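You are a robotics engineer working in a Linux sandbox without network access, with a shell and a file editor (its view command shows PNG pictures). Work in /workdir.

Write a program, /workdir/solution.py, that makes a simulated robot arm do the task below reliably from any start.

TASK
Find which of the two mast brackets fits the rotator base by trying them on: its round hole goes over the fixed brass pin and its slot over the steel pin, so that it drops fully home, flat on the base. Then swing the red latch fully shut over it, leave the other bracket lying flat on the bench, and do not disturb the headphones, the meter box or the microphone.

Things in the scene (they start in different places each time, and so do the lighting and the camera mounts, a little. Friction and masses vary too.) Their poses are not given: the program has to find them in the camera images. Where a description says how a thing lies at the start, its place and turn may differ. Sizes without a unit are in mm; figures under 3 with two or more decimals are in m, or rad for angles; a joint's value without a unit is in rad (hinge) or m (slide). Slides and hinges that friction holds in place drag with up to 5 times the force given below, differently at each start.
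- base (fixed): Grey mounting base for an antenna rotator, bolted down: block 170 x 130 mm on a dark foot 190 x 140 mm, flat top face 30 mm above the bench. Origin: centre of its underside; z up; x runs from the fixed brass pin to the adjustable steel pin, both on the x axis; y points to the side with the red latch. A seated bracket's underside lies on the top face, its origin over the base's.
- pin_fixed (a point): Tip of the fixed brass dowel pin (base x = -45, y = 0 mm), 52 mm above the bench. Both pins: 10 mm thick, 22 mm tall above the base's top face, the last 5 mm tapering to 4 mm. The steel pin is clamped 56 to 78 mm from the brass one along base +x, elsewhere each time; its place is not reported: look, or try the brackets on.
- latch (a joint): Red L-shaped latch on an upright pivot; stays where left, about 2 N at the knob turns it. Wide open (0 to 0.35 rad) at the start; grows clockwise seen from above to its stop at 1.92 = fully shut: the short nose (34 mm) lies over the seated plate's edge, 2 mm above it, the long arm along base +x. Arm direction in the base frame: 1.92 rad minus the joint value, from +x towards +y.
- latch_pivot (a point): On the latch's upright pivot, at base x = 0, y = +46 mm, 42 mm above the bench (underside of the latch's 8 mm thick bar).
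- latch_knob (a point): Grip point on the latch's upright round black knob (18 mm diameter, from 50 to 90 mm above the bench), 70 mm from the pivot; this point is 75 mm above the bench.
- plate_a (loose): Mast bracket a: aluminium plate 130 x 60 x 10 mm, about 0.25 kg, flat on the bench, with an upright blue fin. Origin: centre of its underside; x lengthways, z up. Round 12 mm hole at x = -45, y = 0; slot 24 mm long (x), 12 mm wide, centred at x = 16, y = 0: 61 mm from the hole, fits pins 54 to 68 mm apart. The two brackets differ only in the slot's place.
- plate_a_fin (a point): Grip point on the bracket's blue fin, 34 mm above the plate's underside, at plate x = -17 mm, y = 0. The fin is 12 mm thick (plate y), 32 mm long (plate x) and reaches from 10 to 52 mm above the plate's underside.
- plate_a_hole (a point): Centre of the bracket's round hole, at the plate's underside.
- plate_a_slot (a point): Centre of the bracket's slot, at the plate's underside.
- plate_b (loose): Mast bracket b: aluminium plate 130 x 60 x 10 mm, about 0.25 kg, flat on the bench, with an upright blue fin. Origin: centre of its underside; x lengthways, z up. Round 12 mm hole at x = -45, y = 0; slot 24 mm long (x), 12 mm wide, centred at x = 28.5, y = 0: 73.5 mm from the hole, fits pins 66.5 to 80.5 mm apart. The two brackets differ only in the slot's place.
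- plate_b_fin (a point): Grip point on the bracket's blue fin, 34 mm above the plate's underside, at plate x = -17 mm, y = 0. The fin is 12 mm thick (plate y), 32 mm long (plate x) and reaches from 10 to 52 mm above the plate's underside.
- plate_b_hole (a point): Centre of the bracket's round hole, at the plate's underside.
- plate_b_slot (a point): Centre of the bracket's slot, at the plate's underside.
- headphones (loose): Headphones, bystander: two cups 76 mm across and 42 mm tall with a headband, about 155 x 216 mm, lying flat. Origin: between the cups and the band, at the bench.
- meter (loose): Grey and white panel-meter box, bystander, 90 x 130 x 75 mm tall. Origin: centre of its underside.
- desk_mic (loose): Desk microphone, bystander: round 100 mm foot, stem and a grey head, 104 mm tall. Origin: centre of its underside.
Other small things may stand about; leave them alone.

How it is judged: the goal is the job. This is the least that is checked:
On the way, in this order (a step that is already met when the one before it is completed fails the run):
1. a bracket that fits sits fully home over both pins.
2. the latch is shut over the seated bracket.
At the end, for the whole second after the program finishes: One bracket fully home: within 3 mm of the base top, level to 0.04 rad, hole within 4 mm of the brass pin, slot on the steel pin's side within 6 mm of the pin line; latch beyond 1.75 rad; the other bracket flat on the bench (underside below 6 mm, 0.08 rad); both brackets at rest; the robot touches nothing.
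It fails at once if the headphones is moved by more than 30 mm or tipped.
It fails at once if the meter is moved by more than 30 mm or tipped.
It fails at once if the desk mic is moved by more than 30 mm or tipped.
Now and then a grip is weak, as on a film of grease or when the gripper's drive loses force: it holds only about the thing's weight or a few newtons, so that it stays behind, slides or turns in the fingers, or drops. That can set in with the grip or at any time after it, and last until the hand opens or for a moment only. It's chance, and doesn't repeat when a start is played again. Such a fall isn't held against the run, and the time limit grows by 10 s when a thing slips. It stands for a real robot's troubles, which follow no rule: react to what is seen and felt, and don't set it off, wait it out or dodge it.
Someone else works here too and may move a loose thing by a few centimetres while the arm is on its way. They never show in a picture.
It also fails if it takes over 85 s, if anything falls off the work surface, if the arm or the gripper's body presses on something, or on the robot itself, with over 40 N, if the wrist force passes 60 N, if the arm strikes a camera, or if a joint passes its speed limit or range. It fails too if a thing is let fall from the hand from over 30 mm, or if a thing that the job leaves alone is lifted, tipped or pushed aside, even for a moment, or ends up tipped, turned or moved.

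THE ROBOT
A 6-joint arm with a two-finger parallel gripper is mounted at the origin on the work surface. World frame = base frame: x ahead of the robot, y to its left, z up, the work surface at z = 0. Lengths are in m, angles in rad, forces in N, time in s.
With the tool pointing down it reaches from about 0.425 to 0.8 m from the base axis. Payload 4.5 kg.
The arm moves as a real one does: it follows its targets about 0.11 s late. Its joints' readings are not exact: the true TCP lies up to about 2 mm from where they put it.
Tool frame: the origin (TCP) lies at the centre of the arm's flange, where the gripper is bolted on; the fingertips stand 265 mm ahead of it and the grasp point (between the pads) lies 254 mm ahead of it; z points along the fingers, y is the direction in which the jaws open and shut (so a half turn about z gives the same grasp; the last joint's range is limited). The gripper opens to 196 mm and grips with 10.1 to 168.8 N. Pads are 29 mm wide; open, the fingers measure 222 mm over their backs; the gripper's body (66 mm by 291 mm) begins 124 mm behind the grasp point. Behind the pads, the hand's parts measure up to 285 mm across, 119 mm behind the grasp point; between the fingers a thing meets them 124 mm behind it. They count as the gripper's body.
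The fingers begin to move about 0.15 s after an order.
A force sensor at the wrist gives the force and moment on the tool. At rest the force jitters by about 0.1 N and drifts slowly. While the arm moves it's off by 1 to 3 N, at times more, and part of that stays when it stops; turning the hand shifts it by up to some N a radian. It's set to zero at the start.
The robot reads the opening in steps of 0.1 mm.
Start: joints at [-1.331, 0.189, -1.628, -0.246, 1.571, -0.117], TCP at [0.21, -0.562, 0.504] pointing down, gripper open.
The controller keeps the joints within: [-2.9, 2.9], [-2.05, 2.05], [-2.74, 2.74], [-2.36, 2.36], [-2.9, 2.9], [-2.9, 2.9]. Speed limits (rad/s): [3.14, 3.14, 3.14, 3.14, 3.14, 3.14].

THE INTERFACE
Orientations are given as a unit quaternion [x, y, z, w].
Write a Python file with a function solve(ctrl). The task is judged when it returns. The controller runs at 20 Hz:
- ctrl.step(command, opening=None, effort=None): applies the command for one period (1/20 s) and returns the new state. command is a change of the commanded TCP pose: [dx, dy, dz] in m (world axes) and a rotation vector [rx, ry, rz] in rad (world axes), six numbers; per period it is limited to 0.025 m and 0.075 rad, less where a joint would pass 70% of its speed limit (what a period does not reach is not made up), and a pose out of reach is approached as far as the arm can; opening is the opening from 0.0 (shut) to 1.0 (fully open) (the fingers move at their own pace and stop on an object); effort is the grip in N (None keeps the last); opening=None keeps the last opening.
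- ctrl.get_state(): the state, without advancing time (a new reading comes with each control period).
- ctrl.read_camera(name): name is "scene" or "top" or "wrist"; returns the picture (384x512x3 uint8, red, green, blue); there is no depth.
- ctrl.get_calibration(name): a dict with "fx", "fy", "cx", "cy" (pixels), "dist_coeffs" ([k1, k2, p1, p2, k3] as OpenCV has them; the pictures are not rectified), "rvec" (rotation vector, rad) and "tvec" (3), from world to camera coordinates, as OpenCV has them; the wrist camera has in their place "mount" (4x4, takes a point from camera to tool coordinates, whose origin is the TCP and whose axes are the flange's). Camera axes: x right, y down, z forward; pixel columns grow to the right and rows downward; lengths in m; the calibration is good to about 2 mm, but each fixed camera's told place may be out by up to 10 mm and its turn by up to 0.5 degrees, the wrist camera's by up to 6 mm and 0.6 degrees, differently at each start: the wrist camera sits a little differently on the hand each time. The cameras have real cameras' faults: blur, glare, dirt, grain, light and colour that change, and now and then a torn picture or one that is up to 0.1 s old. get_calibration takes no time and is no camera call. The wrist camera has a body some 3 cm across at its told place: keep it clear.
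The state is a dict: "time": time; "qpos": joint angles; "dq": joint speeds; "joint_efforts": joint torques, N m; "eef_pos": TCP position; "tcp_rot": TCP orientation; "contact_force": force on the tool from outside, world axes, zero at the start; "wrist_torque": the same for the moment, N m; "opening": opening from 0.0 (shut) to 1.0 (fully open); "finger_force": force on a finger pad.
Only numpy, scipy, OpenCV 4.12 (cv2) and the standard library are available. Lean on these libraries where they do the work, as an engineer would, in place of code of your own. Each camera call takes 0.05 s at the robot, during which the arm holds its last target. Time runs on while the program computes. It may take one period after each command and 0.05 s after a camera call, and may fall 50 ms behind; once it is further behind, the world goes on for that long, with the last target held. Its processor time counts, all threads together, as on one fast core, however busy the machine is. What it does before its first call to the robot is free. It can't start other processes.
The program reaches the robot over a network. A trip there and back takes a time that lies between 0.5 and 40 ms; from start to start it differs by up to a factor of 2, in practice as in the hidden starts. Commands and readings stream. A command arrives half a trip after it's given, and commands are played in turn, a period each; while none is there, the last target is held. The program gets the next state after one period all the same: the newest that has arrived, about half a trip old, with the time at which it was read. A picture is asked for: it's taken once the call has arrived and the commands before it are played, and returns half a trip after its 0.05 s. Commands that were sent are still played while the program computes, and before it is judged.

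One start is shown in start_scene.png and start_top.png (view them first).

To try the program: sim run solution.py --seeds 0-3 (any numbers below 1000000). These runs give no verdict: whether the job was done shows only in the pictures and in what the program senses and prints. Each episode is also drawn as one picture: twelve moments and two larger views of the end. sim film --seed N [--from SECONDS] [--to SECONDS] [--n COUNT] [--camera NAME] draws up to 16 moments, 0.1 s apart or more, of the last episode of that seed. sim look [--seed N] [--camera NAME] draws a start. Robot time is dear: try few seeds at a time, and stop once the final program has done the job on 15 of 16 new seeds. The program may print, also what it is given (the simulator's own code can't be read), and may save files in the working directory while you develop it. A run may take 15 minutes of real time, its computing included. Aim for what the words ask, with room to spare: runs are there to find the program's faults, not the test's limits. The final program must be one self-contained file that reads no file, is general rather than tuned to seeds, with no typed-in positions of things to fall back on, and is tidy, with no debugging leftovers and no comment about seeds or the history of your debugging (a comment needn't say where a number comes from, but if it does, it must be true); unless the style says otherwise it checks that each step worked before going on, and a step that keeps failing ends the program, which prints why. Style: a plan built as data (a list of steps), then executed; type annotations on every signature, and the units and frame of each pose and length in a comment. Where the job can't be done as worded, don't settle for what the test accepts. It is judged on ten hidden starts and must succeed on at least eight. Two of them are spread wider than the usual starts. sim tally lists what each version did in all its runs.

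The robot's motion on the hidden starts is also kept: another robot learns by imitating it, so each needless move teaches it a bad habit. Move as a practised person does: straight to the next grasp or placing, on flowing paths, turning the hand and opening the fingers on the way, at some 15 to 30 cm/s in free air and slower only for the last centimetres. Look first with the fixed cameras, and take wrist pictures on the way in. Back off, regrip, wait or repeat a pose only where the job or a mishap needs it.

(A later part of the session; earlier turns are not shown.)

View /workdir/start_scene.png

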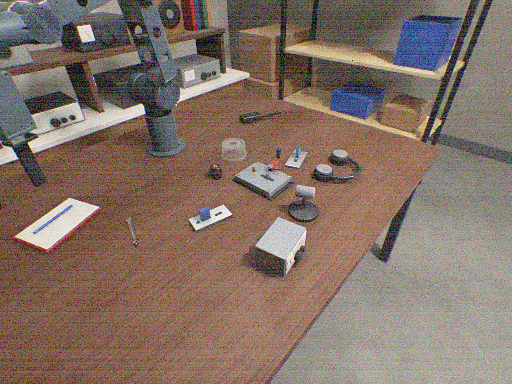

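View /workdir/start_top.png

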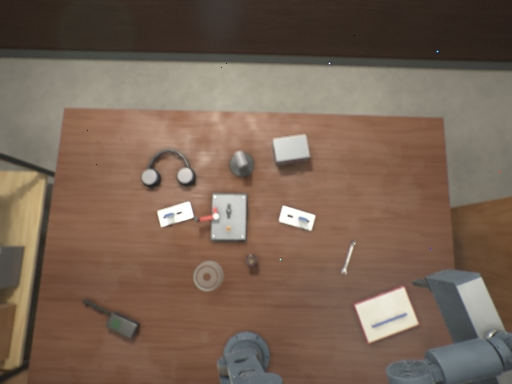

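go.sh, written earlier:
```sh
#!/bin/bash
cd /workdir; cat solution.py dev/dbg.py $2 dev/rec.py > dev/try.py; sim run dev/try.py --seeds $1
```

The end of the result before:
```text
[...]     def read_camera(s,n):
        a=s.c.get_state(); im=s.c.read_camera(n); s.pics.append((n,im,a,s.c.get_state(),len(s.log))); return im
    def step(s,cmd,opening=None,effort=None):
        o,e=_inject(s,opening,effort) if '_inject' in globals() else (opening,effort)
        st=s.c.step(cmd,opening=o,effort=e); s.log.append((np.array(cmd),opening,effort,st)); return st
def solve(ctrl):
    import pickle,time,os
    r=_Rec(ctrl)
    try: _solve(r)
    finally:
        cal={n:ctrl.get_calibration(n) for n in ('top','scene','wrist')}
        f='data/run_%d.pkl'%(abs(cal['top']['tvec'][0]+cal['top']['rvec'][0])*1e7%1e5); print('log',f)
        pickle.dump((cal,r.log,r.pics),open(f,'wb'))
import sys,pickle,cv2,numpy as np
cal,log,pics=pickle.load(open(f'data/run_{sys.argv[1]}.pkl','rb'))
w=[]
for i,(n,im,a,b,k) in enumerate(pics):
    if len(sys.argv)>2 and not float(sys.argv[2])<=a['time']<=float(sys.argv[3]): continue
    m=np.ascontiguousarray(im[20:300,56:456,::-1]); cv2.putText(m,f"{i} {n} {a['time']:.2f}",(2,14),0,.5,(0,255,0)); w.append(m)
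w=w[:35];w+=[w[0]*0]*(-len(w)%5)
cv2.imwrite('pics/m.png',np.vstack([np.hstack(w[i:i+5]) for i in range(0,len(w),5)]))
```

```bash
cd /workdir && sim film --seed 102 --from 3.4 --to 6.4 --n 12 --camera wrist
```

```text
picture: /workdir/pics/part_5_102.png
```

View /workdir/pics/part_5_102.png

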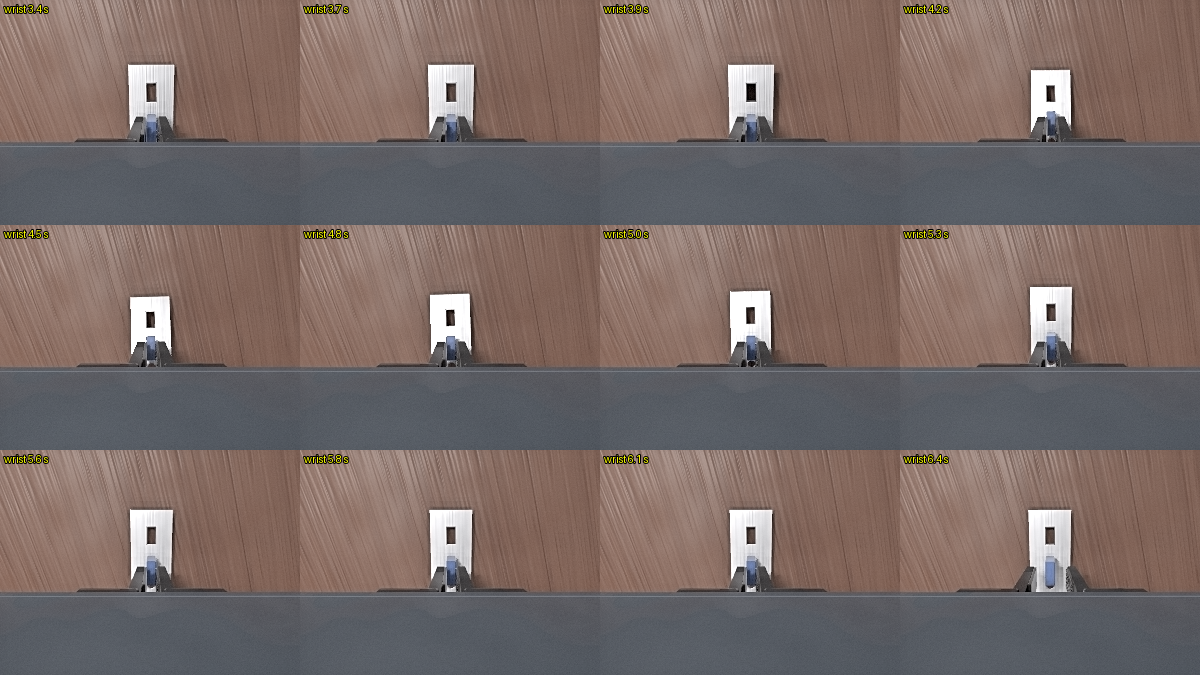

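```bash
cd /workdir && cat > dev/ends.py <<'E'
import sys,cv2,glob,numpy as np
rows=[]
for s in sys.argv[1:]:
    f=sorted(glob.glob(f'pics/film_*_{s}.png'),key=lambda p:int(p.split('_')[1]))[-1]
    im=cv2.imread(f); sc=cv2.resize(im[450:675,900:1200],(600,450),interpolation=cv2.INTER_CUBIC)
    r=np.hstack([im[675:],sc]); cv2.putText(r,s,(5,440),0,1,(0,255,0),2); rows.append(r)
cv2.imwrite('pics/ends.png',np.vstack(rows))
E
python3 dev/ends.py 100 101 103; cat dev/inj_wrong.py; dev/go.sh 7 dev/inj_wrong.py 2>&1 | grep -v 'measure_grip\|track_base74\|reach_fin48\|printed'
```

View /workdir/pics/ends.png

```text
def _sv(job):
    survey(job); job.kind=job.wanted='a' if job.wanted=='b' else 'b'; job.pin_gap=GAP_SPLIT; _J[:]=[job]
PLAN[0]=Step("survey",_sv,"reach fin","survey",3)
_lo=Arm.lower
def _lower(self,*a,**k):
    r=_lo(self,*a,**k); F,M=self.wrench.reshape(2,3)@self.hand[:3,:3]
    print('  lower',r,round(self.hand[2,3]*1e3,1),F.round(1),M.round(2),'cx',round(1e3*(-.289*F[0]-M[1])/max(F[2],1)))
    return r
Arm.lower=_lower
seed 7: ran (26.47 s, 0.18 s of it while the program computed)
  peaks (forces smoothed over 0.04 s; joint_speed as a share of its limit): {'wrist_N': 10.89, 'joint_speed': 0.6}
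    the pins look 61.5 mm apart: trying bracket a first
    0.11 > reach fin h 249.0 gh 34.0 latch 0.30 twist -0.12
    3.24 > grip fin h 42.4 gh 34.0 latch 0.30 twist -2.30
    3.69 > carry h 35.6 gh 35.6 latch 0.30 twist -2.30
    6.35 > try on h 104.9 gh 35.6 latch 0.30 twist 0.09
      lower True 83.3 [-5.1  0.6 12.4] [ 0.22  1.26 -0.01] cx 17
    8.1 s, try on: bracket b does not go over the pins
    8.06 > put back h 83.3 gh 35.6 latch 0.30 twist 0.09
      lower True 35.5 [ 1.   0.6 11.4] [ 0.57 -0.67  0.03] cx 35
      11.71 put_back48 [ 505.7 -236.1    3.2] rpy [-0.    -0.     1.719] sup 1.00 sp [0.5 0.2 4.9] z 35 dr 0.002
    11.71 > reach fin h 35.0 gh 35.6 latch 0.30 twist -2.30
    15.07 > grip fin h 46.1 gh 35.6 latch 0.30 twist 1.11
    15.52 > carry h 36.8 gh 36.8 latch 0.30 twist 1.11
    17.73 > try on h 103.5 gh 36.8 latch 0.30 twist 0.09
      lower True 66.9 [-1.7 -0.5 11.2] [0.06 0.52 0.  ] cx -3
    20.18 > reach knob h 66.5 gh 36.8 latch 0.30 twist 0.09
      20.52 seat_error70 [619.   -9.3  35.6] rpy [-0.     0.008 -0.216] sup 0.85 sp [0.3 0.2 4.7] z 99 dr 0.001
      latch [  0.32 110.41]
    22.52 > shut latch h 77.3 gh 36.8 latch 0.32 twist -1.33
    24.57 > withdraw h 77.1 gh 36.8 latch 1.92 twist 0.21
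      latch [ 1.92 46.06]
    done: bracket a is home and the latch stands at 1.92 rad
    log data/run_62086.pkl
seed 7 drawn, picture: /workdir/pics/film_57_7.png
1 run
```

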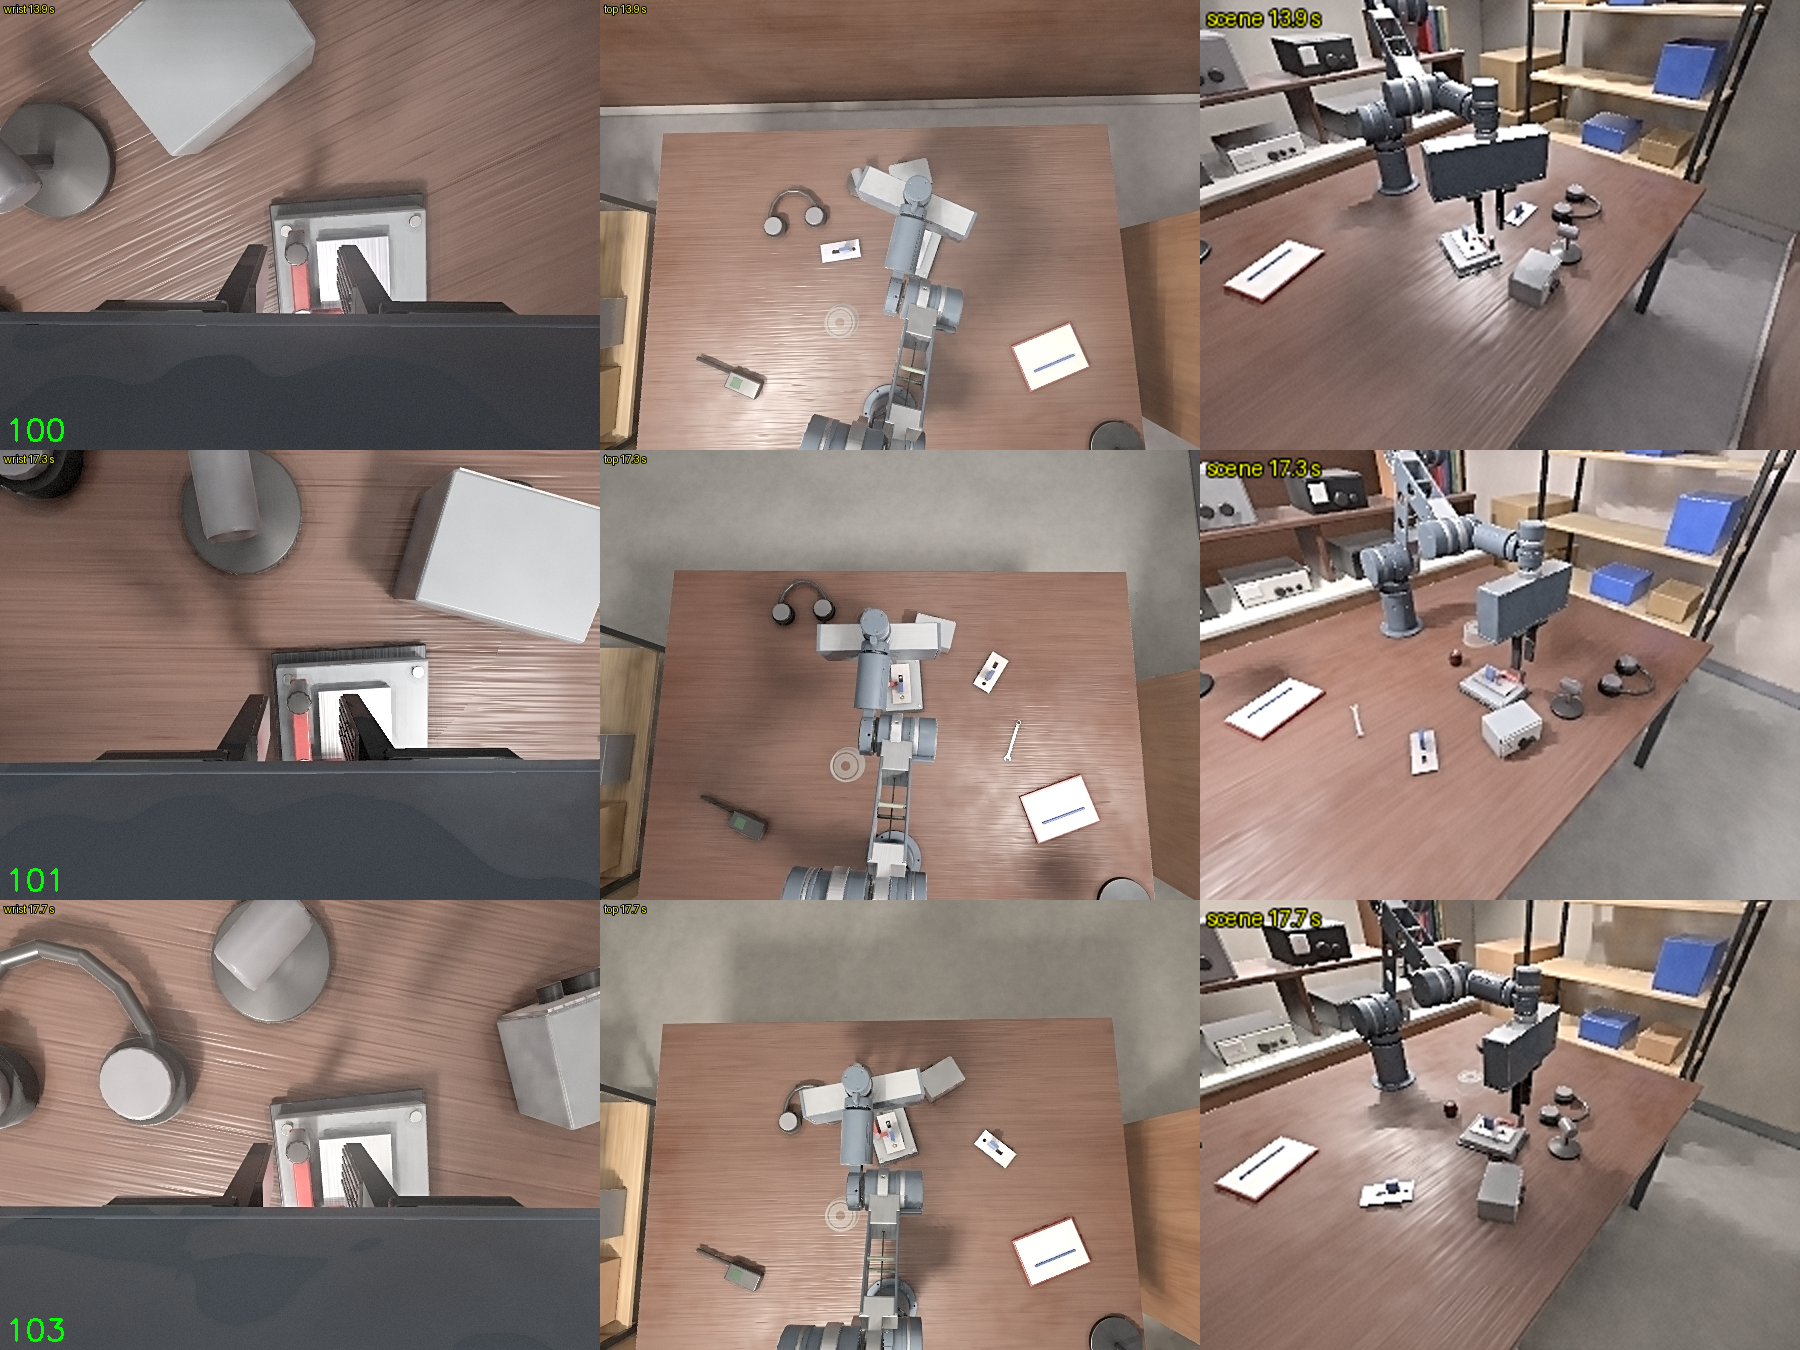

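```bash
cd /workdir && sim run solution.py --seeds 104-107 2>&1 | grep -v 'printed\|drawn'; python3 dev/ends.py 104 105 106 107
```

View /workdir/pics/ends.png

```text
seed 104: ran (14.75 s, 0.22 s of it while the program computed)
  peaks (forces smoothed over 0.04 s; joint_speed as a share of its limit): {'wrist_N': 19.12, 'joint_speed': 0.46}
    the pins look 64.8 mm apart: trying bracket a first
    done: bracket a is home and the latch stands at 1.92 rad
seed 105: ran (17.12 s, 0.18 s of it while the program computed)
  peaks (forces smoothed over 0.04 s; joint_speed as a share of its limit): {'wrist_N': 18.95, 'joint_speed': 0.4}; upsets: ['plate_a was moved 29 mm at 3.8 s']
    the pins look 66.2 mm apart: trying bracket a first
    done: bracket a is home and the latch stands at 1.92 rad
seed 106: ran (16.2 s, 0.23 s of it while the program computed)
  peaks (forces smoothed over 0.04 s; joint_speed as a share of its limit): {'wrist_N': 19.52, 'joint_speed': 0.54}
    the pins look 77.4 mm apart: trying bracket b first
    done: bracket b is home and the latch stands at 1.92 rad
seed 107: ran (14.67 s, 0.2 s of it while the program computed)
  peaks (forces smoothed over 0.04 s; joint_speed as a share of its limit): {'wrist_N': 20.5, 'joint_speed': 0.43}
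    the pins look 66.9 mm apart: trying bracket a first
    done: bracket a is home and the latch stands at 1.92 rad
4 run
```

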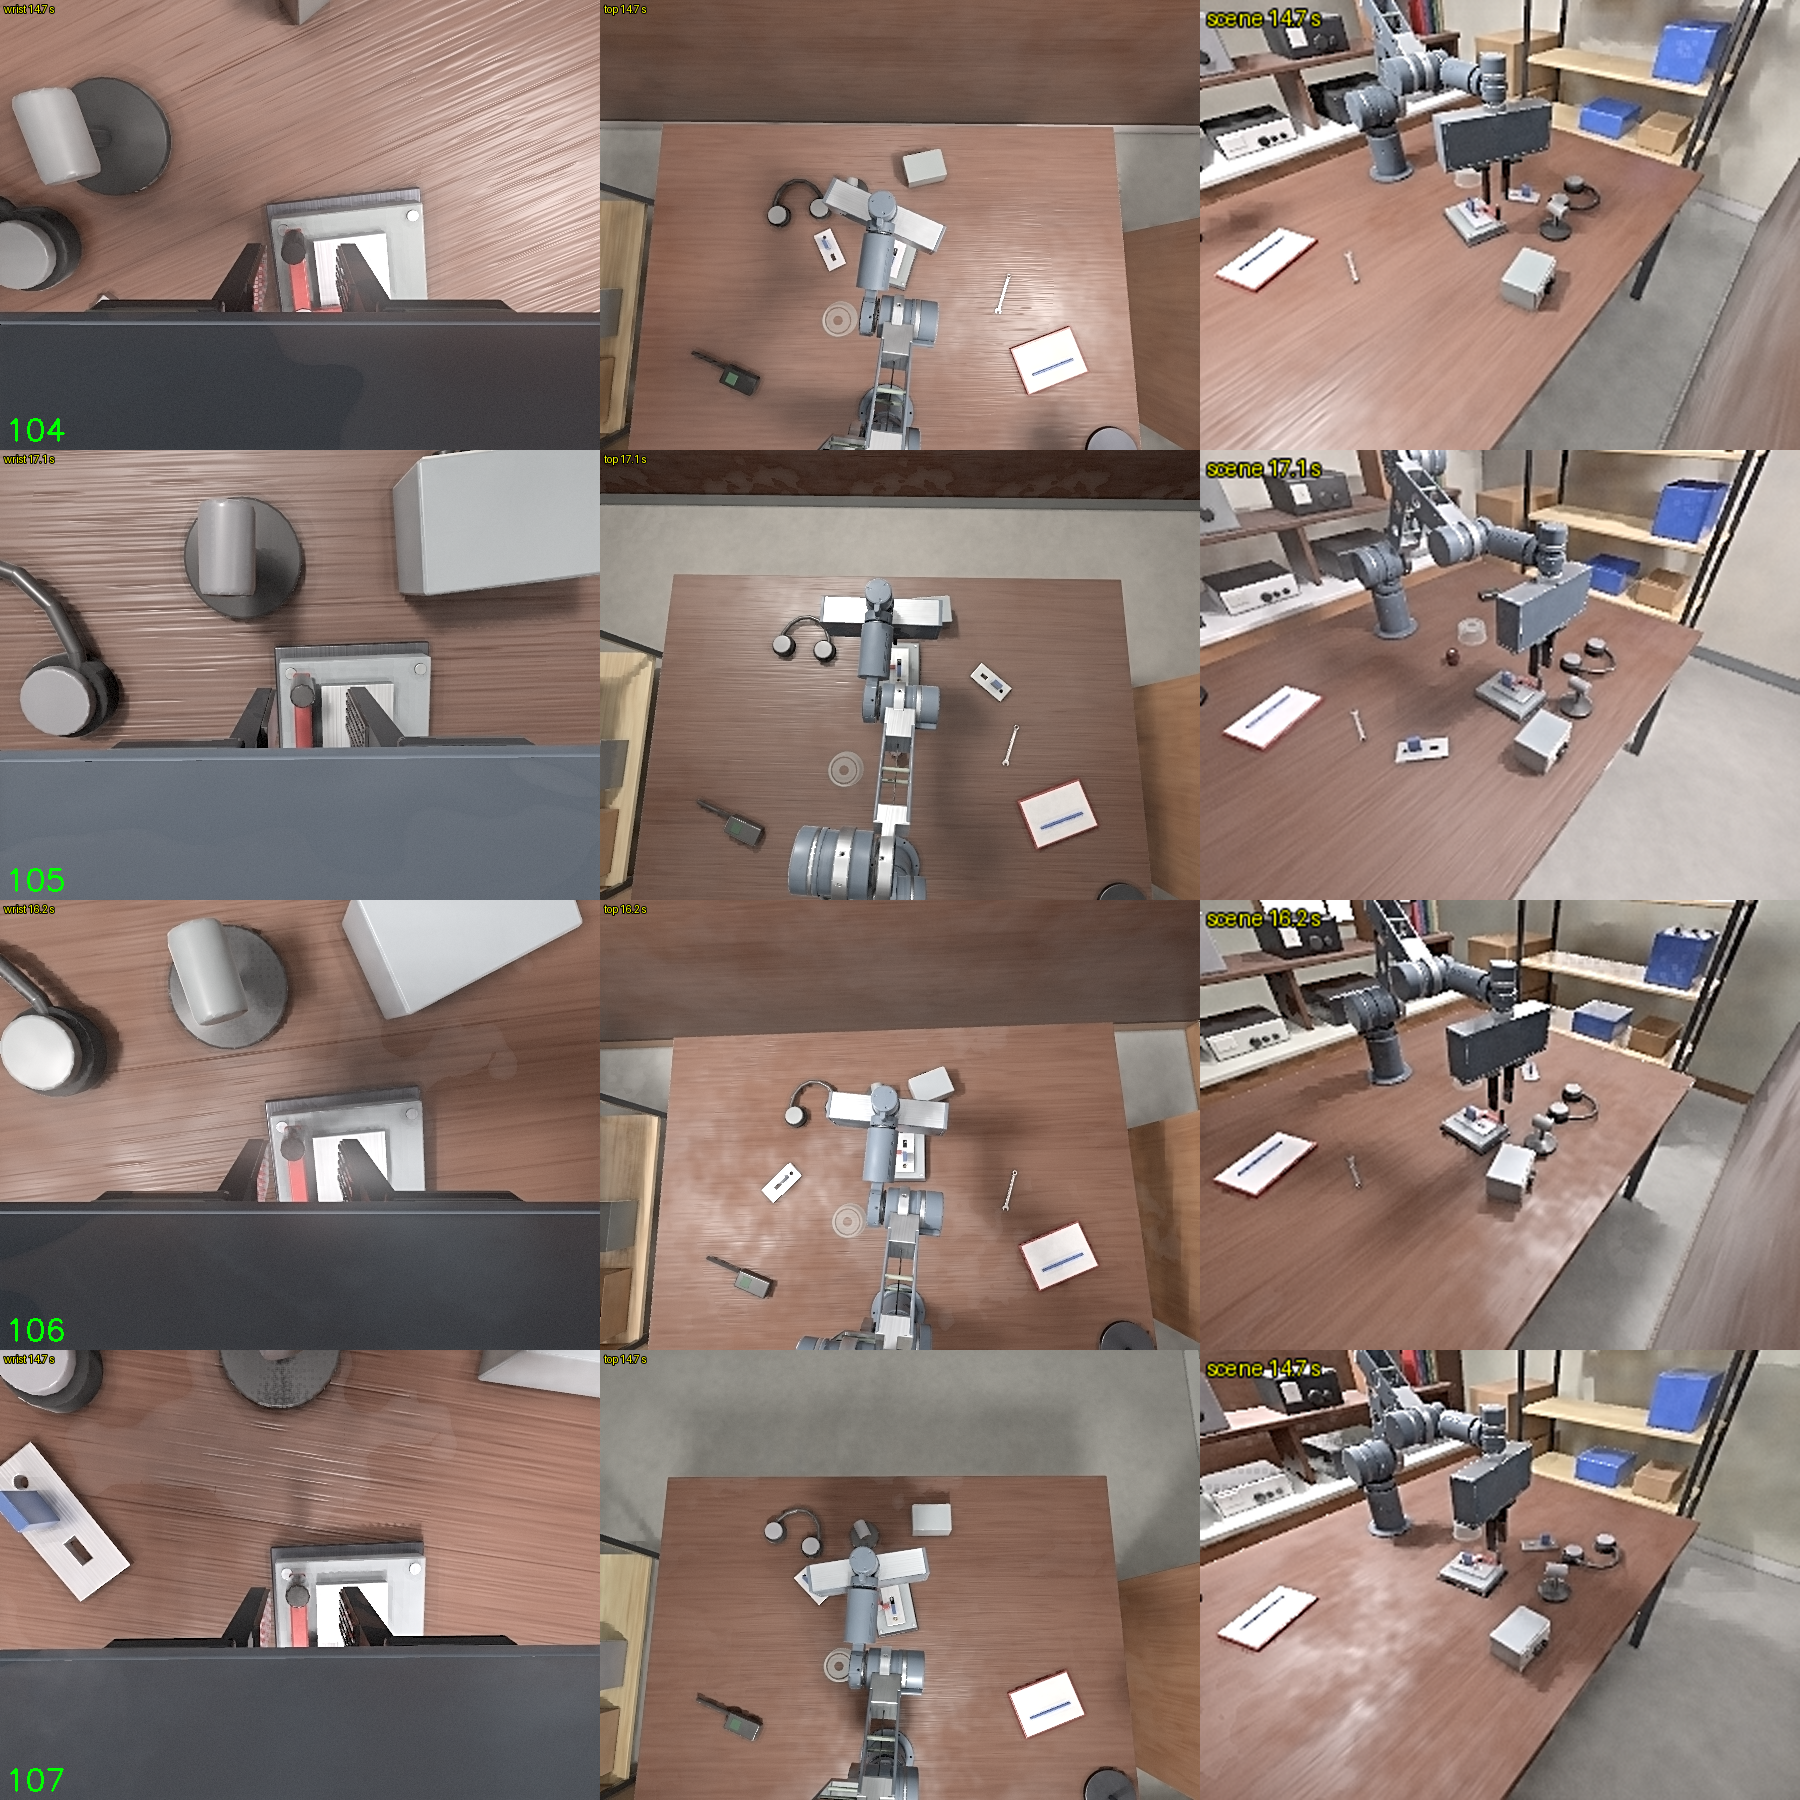

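```bash
cd /workdir && sim run solution.py --seeds 108-111 2>&1 | grep -v 'printed\|drawn'; python3 dev/ends.py 108 109 110 111
```

View /workdir/pics/ends.png

```text
seed 108: ran (14.84 s, 0.21 s of it while the program computed)
  peaks (forces smoothed over 0.04 s; joint_speed as a share of its limit): {'wrist_N': 13.83, 'joint_speed': 0.41}; upsets: ['plate_a was moved 27 mm at 1.0 s']
    the pins look 60.4 mm apart: trying bracket a first
    done: bracket a is home and the latch stands at 1.92 rad
seed 109: ran (14.29 s, 0.21 s of it while the program computed)
  peaks (forces smoothed over 0.04 s; joint_speed as a share of its limit): {'wrist_N': 15.91, 'joint_speed': 0.4}
    the pins look 71.3 mm apart: trying bracket b first
    done: bracket b is home and the latch stands at 1.92 rad
seed 110: ran (16.3 s, 0.28 s of it while the program computed)
  peaks (forces smoothed over 0.04 s; joint_speed as a share of its limit): {'wrist_N': 17.61, 'joint_speed': 0.38}
    the pins look 60.7 mm apart: trying bracket a first
    done: bracket a is home and the latch stands at 1.92 rad
seed 111: ran (18.49 s, 0.21 s of it while the program computed)
  peaks (forces smoothed over 0.04 s; joint_speed as a share of its limit): {'wrist_N': 20.35, 'joint_speed': 0.54}
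    the pins look 74.4 mm apart: trying bracket b first
    done: bracket b is home and the latch stands at 1.92 rad
4 run
```

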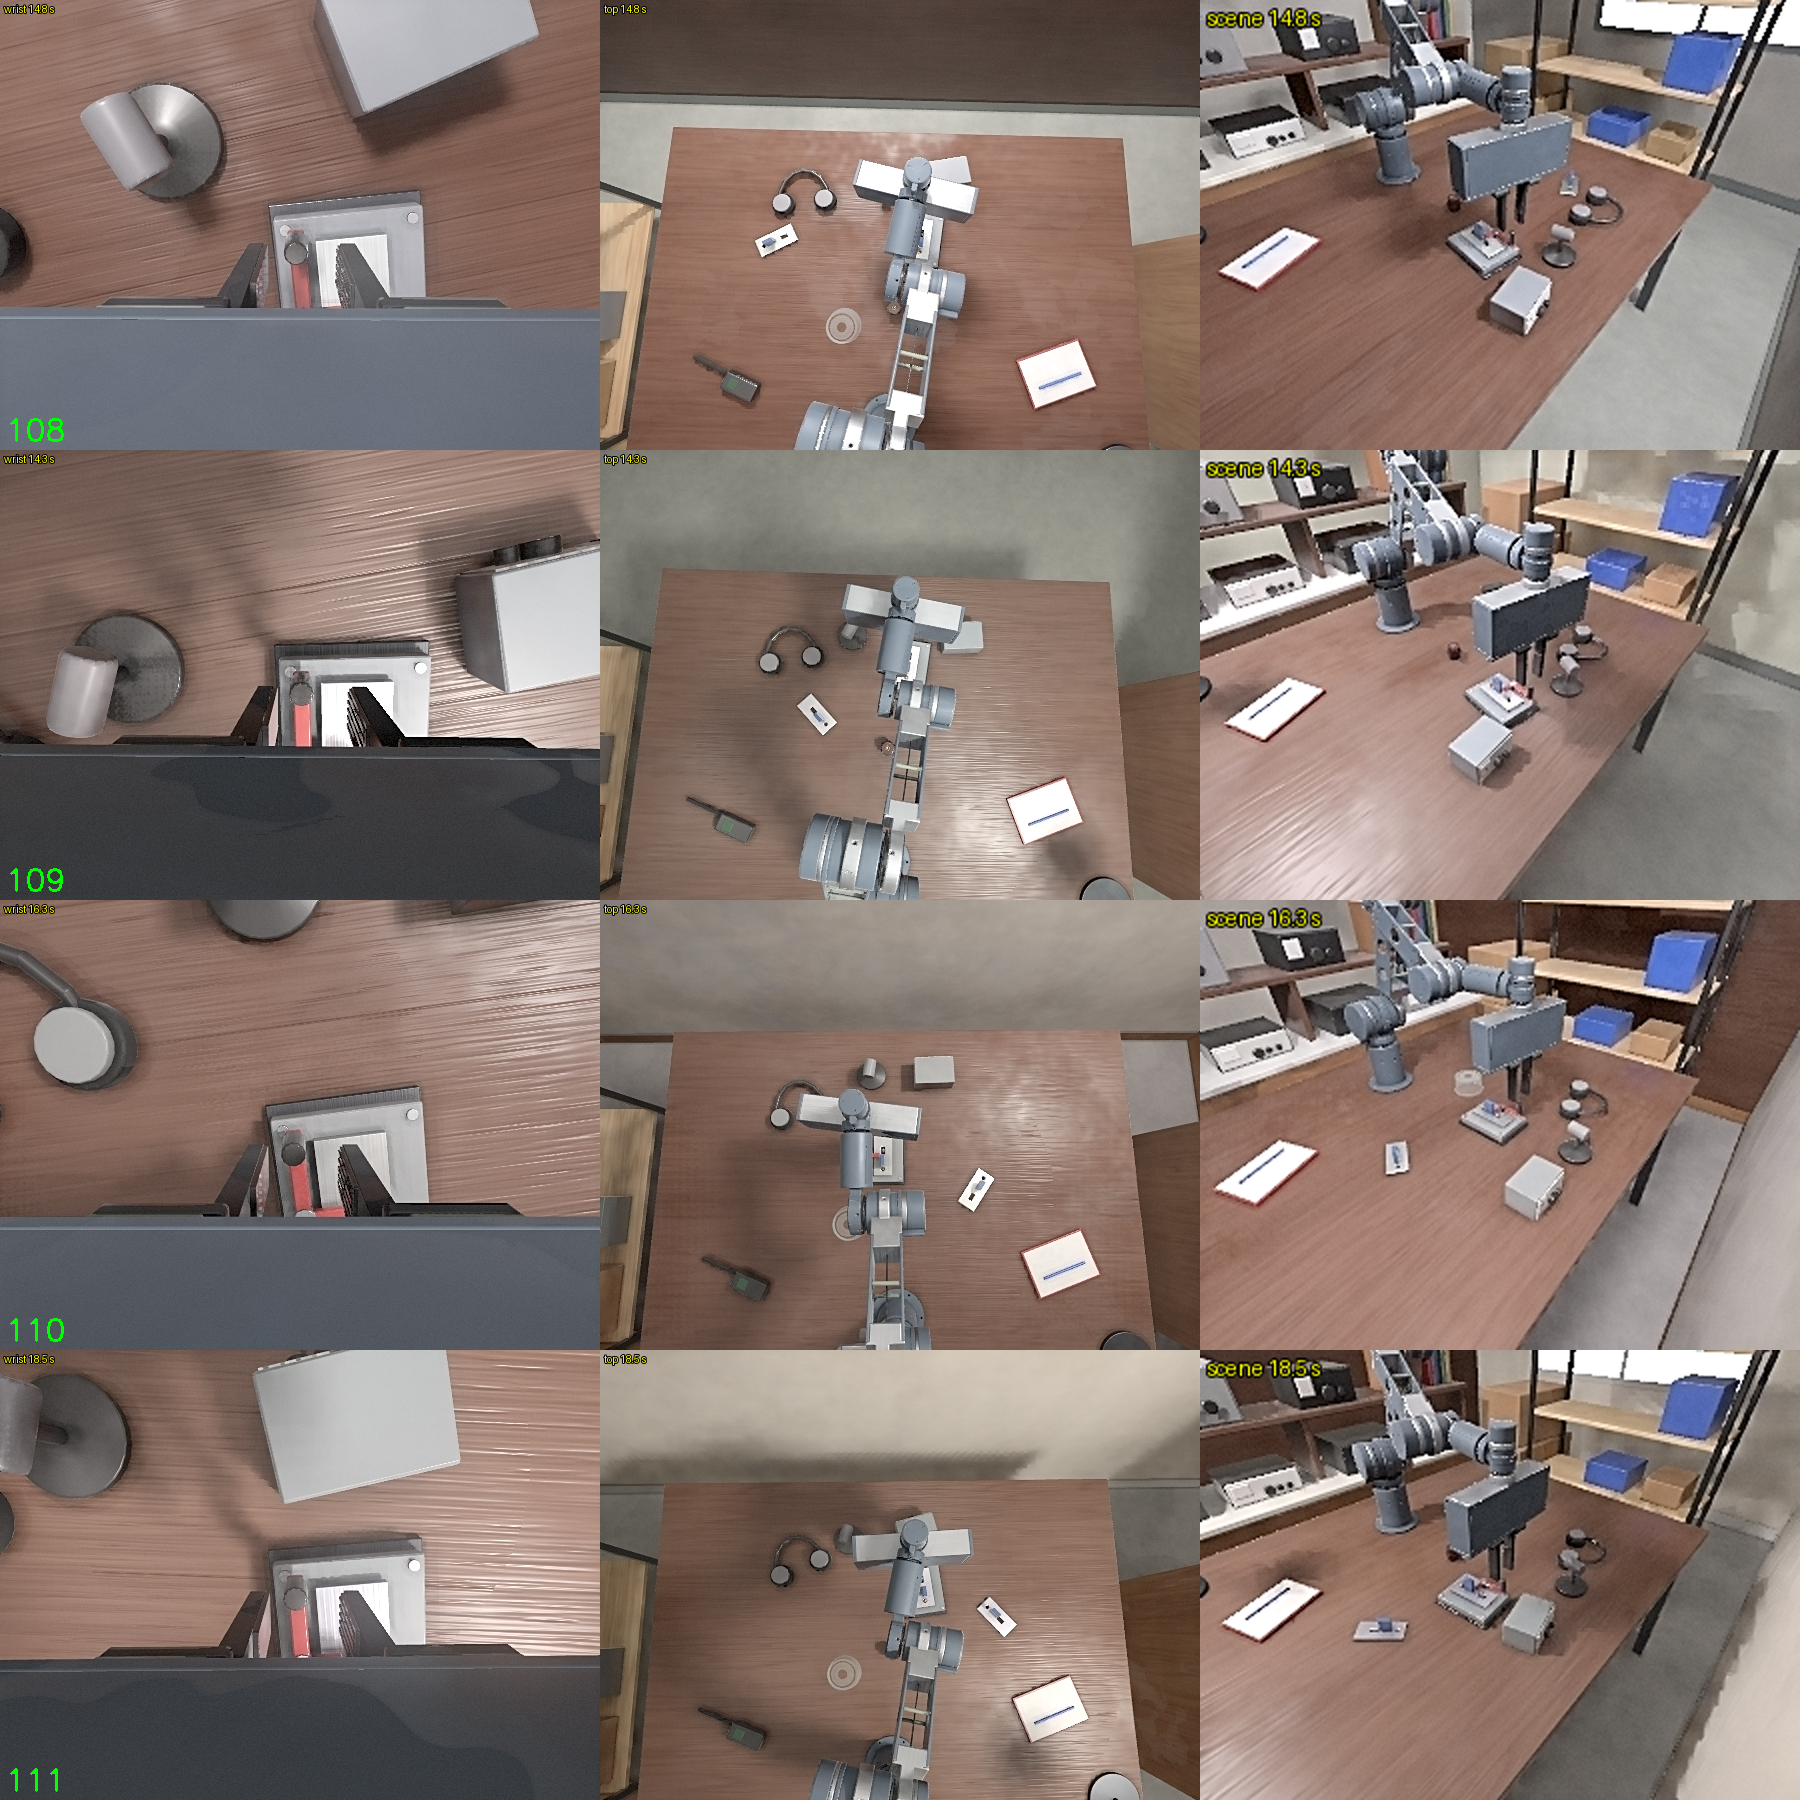

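```bash
cd /workdir && sim run solution.py --seeds 112-115 2>&1 | grep -v 'printed\|drawn'; python3 dev/ends.py 112 113 114 115
```

View /workdir/pics/ends.png

```bash
cd /workdir && sim tally
```

```text
seed 112: ran (14.65 s, 0.22 s of it while the program computed)
  peaks (forces smoothed over 0.04 s; joint_speed as a share of its limit): {'wrist_N': 19.85, 'joint_speed': 0.4}
    the pins look 57.6 mm apart: trying bracket a first
    done: bracket a is home and the latch stands at 1.92 rad
seed 113: ran (23.51 s, 0.32 s of it while the program computed)
  peaks (forces smoothed over 0.04 s; joint_speed as a share of its limit): {'wrist_N': 31.79, 'joint_speed': 0.48}
    the pins look 67.5 mm apart: trying bracket b first
    8.9 s, try on: the bracket missed the pins
    10.4 s, try on: the bracket missed the pins
    12.1 s, try on: the bracket missed the pins
    13.8 s, try on: the bracket missed the pins
    done: bracket b is home and the latch stands at 1.92 rad
seed 114: ran (15.28 s, 0.11 s of it while the program computed)
  peaks (forces smoothed over 0.04 s; joint_speed as a share of its limit): {'wrist_N': 23.03, 'joint_speed': 0.45}
    the pins look 68.2 mm apart: trying bracket b first
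    done: bracket b is home and the latch stands at 1.92 rad
seed 115: ran (15.96 s, 0.23 s of it while the program computed)
  peaks (forces smoothed over 0.04 s; joint_speed as a share of its limit): {'wrist_N': 25.54, 'joint_speed': 0.46}
    the pins look 56.1 mm apart: trying bracket a first
    done: bracket a is home and the latch stands at 1.92 rad
4 run
```

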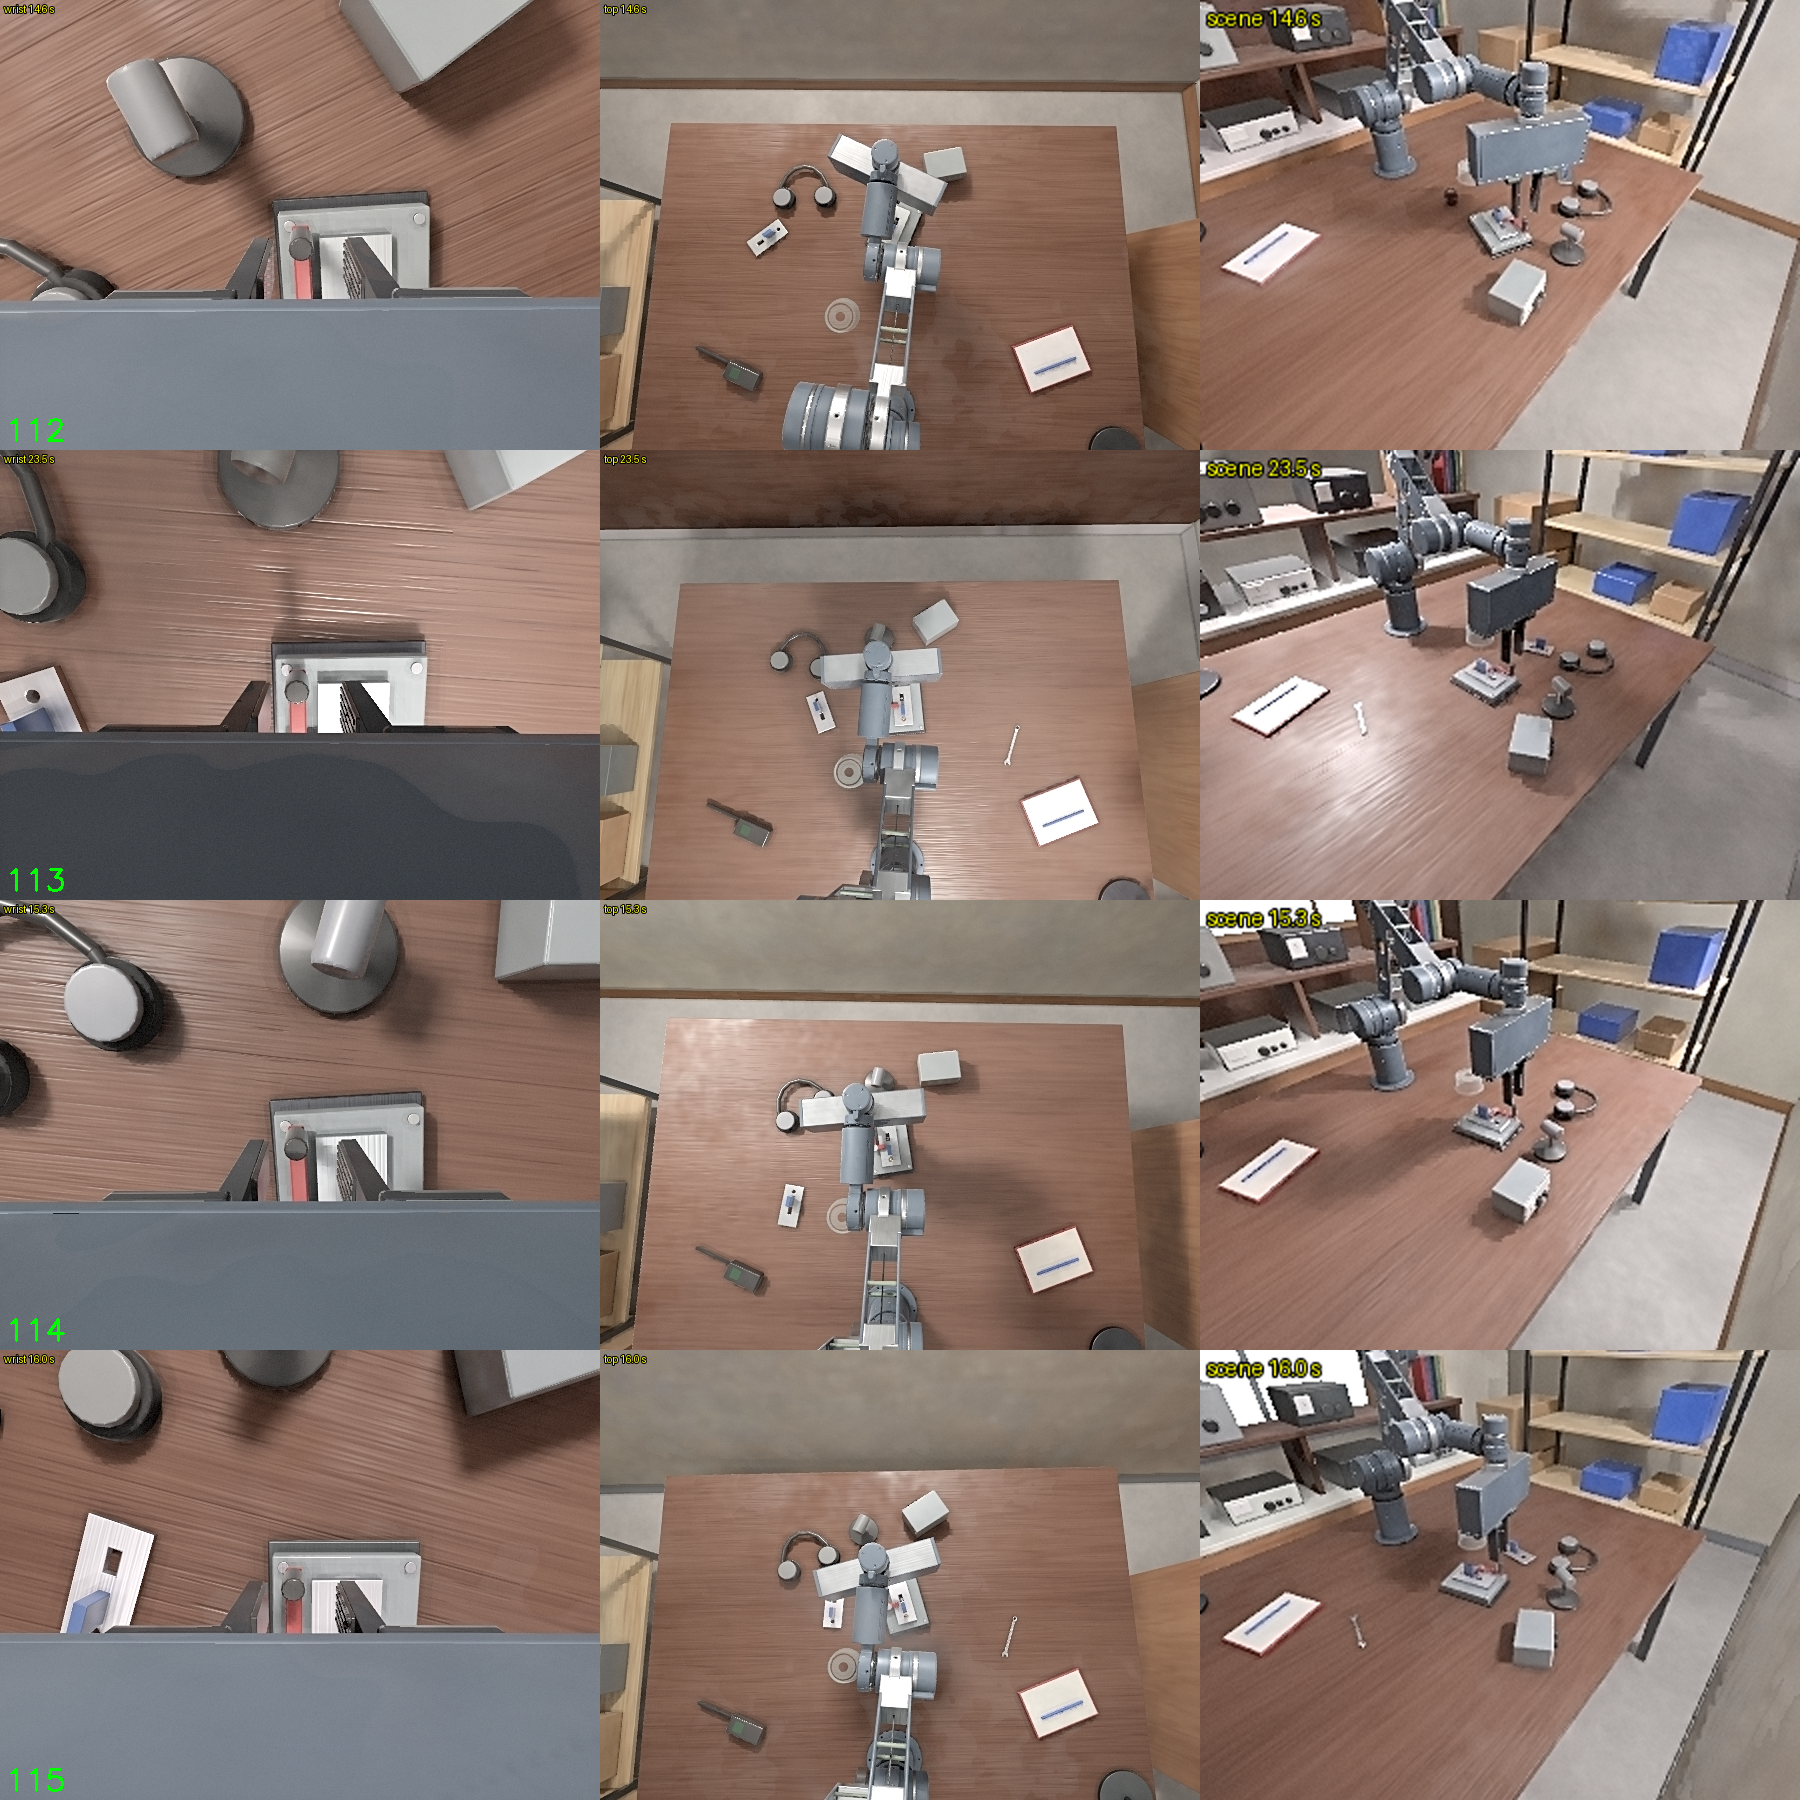

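```text
versions 1-7: 16 runs
version 8, dev/try.py: 4 runs, on seeds 12-15; peak wrist force 69 N, highest fall 64 mm, largest shift of a thing to be left alone 0 mm
version 9, dev/try.py: 12 runs, on seeds 16-27; peak wrist force 33 N, highest fall 1 mm, largest shift of a thing to be left alone 0 mm
version 10, dev/try.py: 1 runs, on seeds 12; peak wrist force 22 N, highest fall 0 mm, largest shift of a thing to be left alone 0 mm
version 11, dev/try.py: 2 runs, on seeds 9,11; peak wrist force 21 N, highest fall 0 mm, largest shift of a thing to be left alone 0 mm
version 12, dev/try.py: 4 runs, on seeds 28-31; peak wrist force 35 N, highest fall 0 mm, largest shift of a thing to be left alone 0 mm
version 13, dev/try.py: 4 runs, on seeds 32-35; peak wrist force 49 N, highest fall 47 mm, largest shift of a thing to be left alone 0 mm
version 14, dev/try.py: 1 runs, on seeds 34; peak wrist force 14 N, highest fall 39 mm, largest shift of a thing to be left alone 0 mm
version 15, dev/try.py: 3 runs, on seeds 12,36-37; peak wrist force 66 N, highest fall 41 mm, largest shift of a thing to be left alone 0 mm
version 16, dev/try.py: 1 runs, on seeds 30; peak wrist force 19 N, highest fall 0 mm, largest shift of a thing to be left alone 0 mm
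version 17, dev/try.py: 4 runs, on seeds 36-39; peak wrist force 12 N, highest fall 42 mm, largest shift of a thing to be left alone 0 mm
version 18, solution.py as it stands: 16 runs, on seeds 100-115; peak wrist force 32 N, highest fall 1 mm, largest shift of a thing to be left alone 0 mm
version 19, dev/try.py: 1 runs, on seeds 7; peak wrist force 11 N, highest fall 0 mm, largest shift of a thing to be left alone 0 mm
```

```bash
cd /workdir && sim film --seed 113 --from 4.5 --to 16.5 --n 16 --camera wrist
```

```text
picture: /workdir/pics/part_6_113.png
```

View /workdir/pics/part_6_113.png

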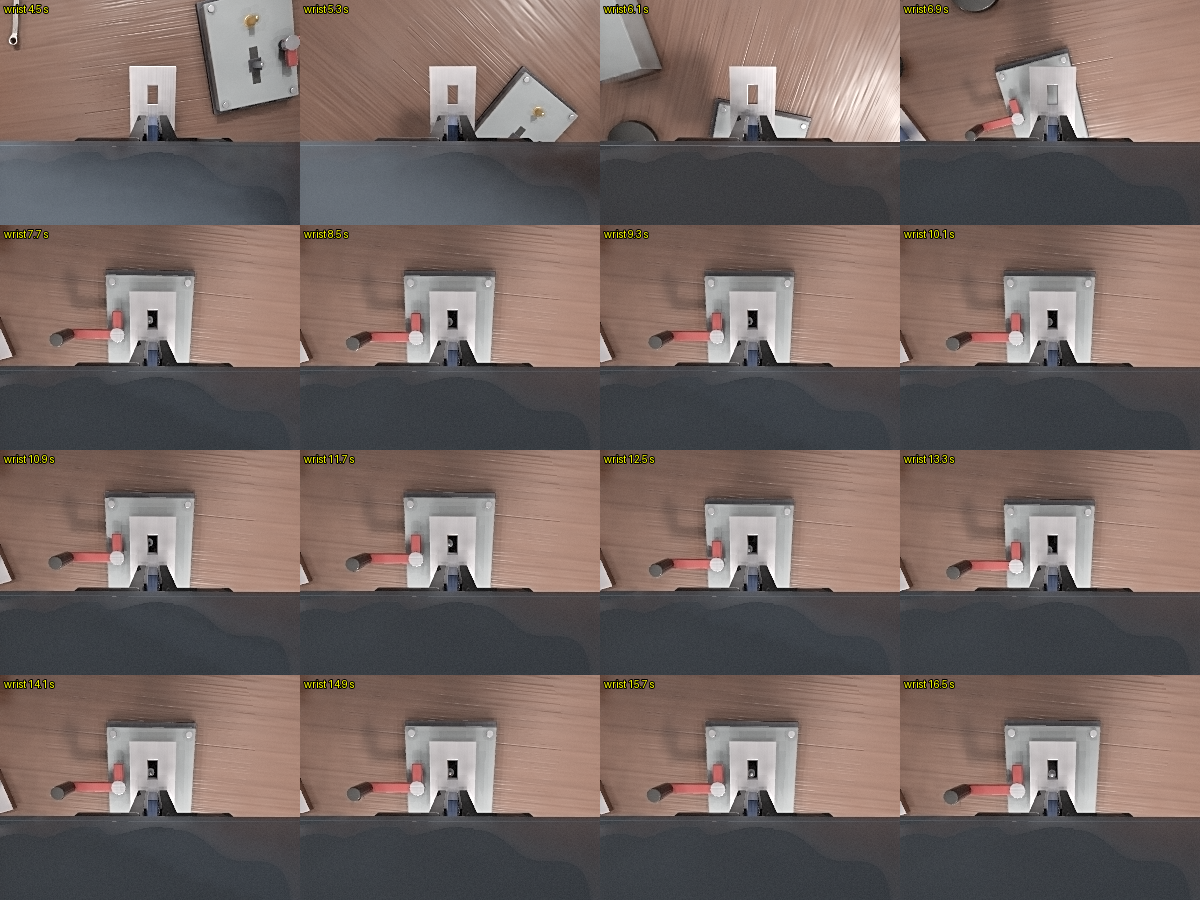

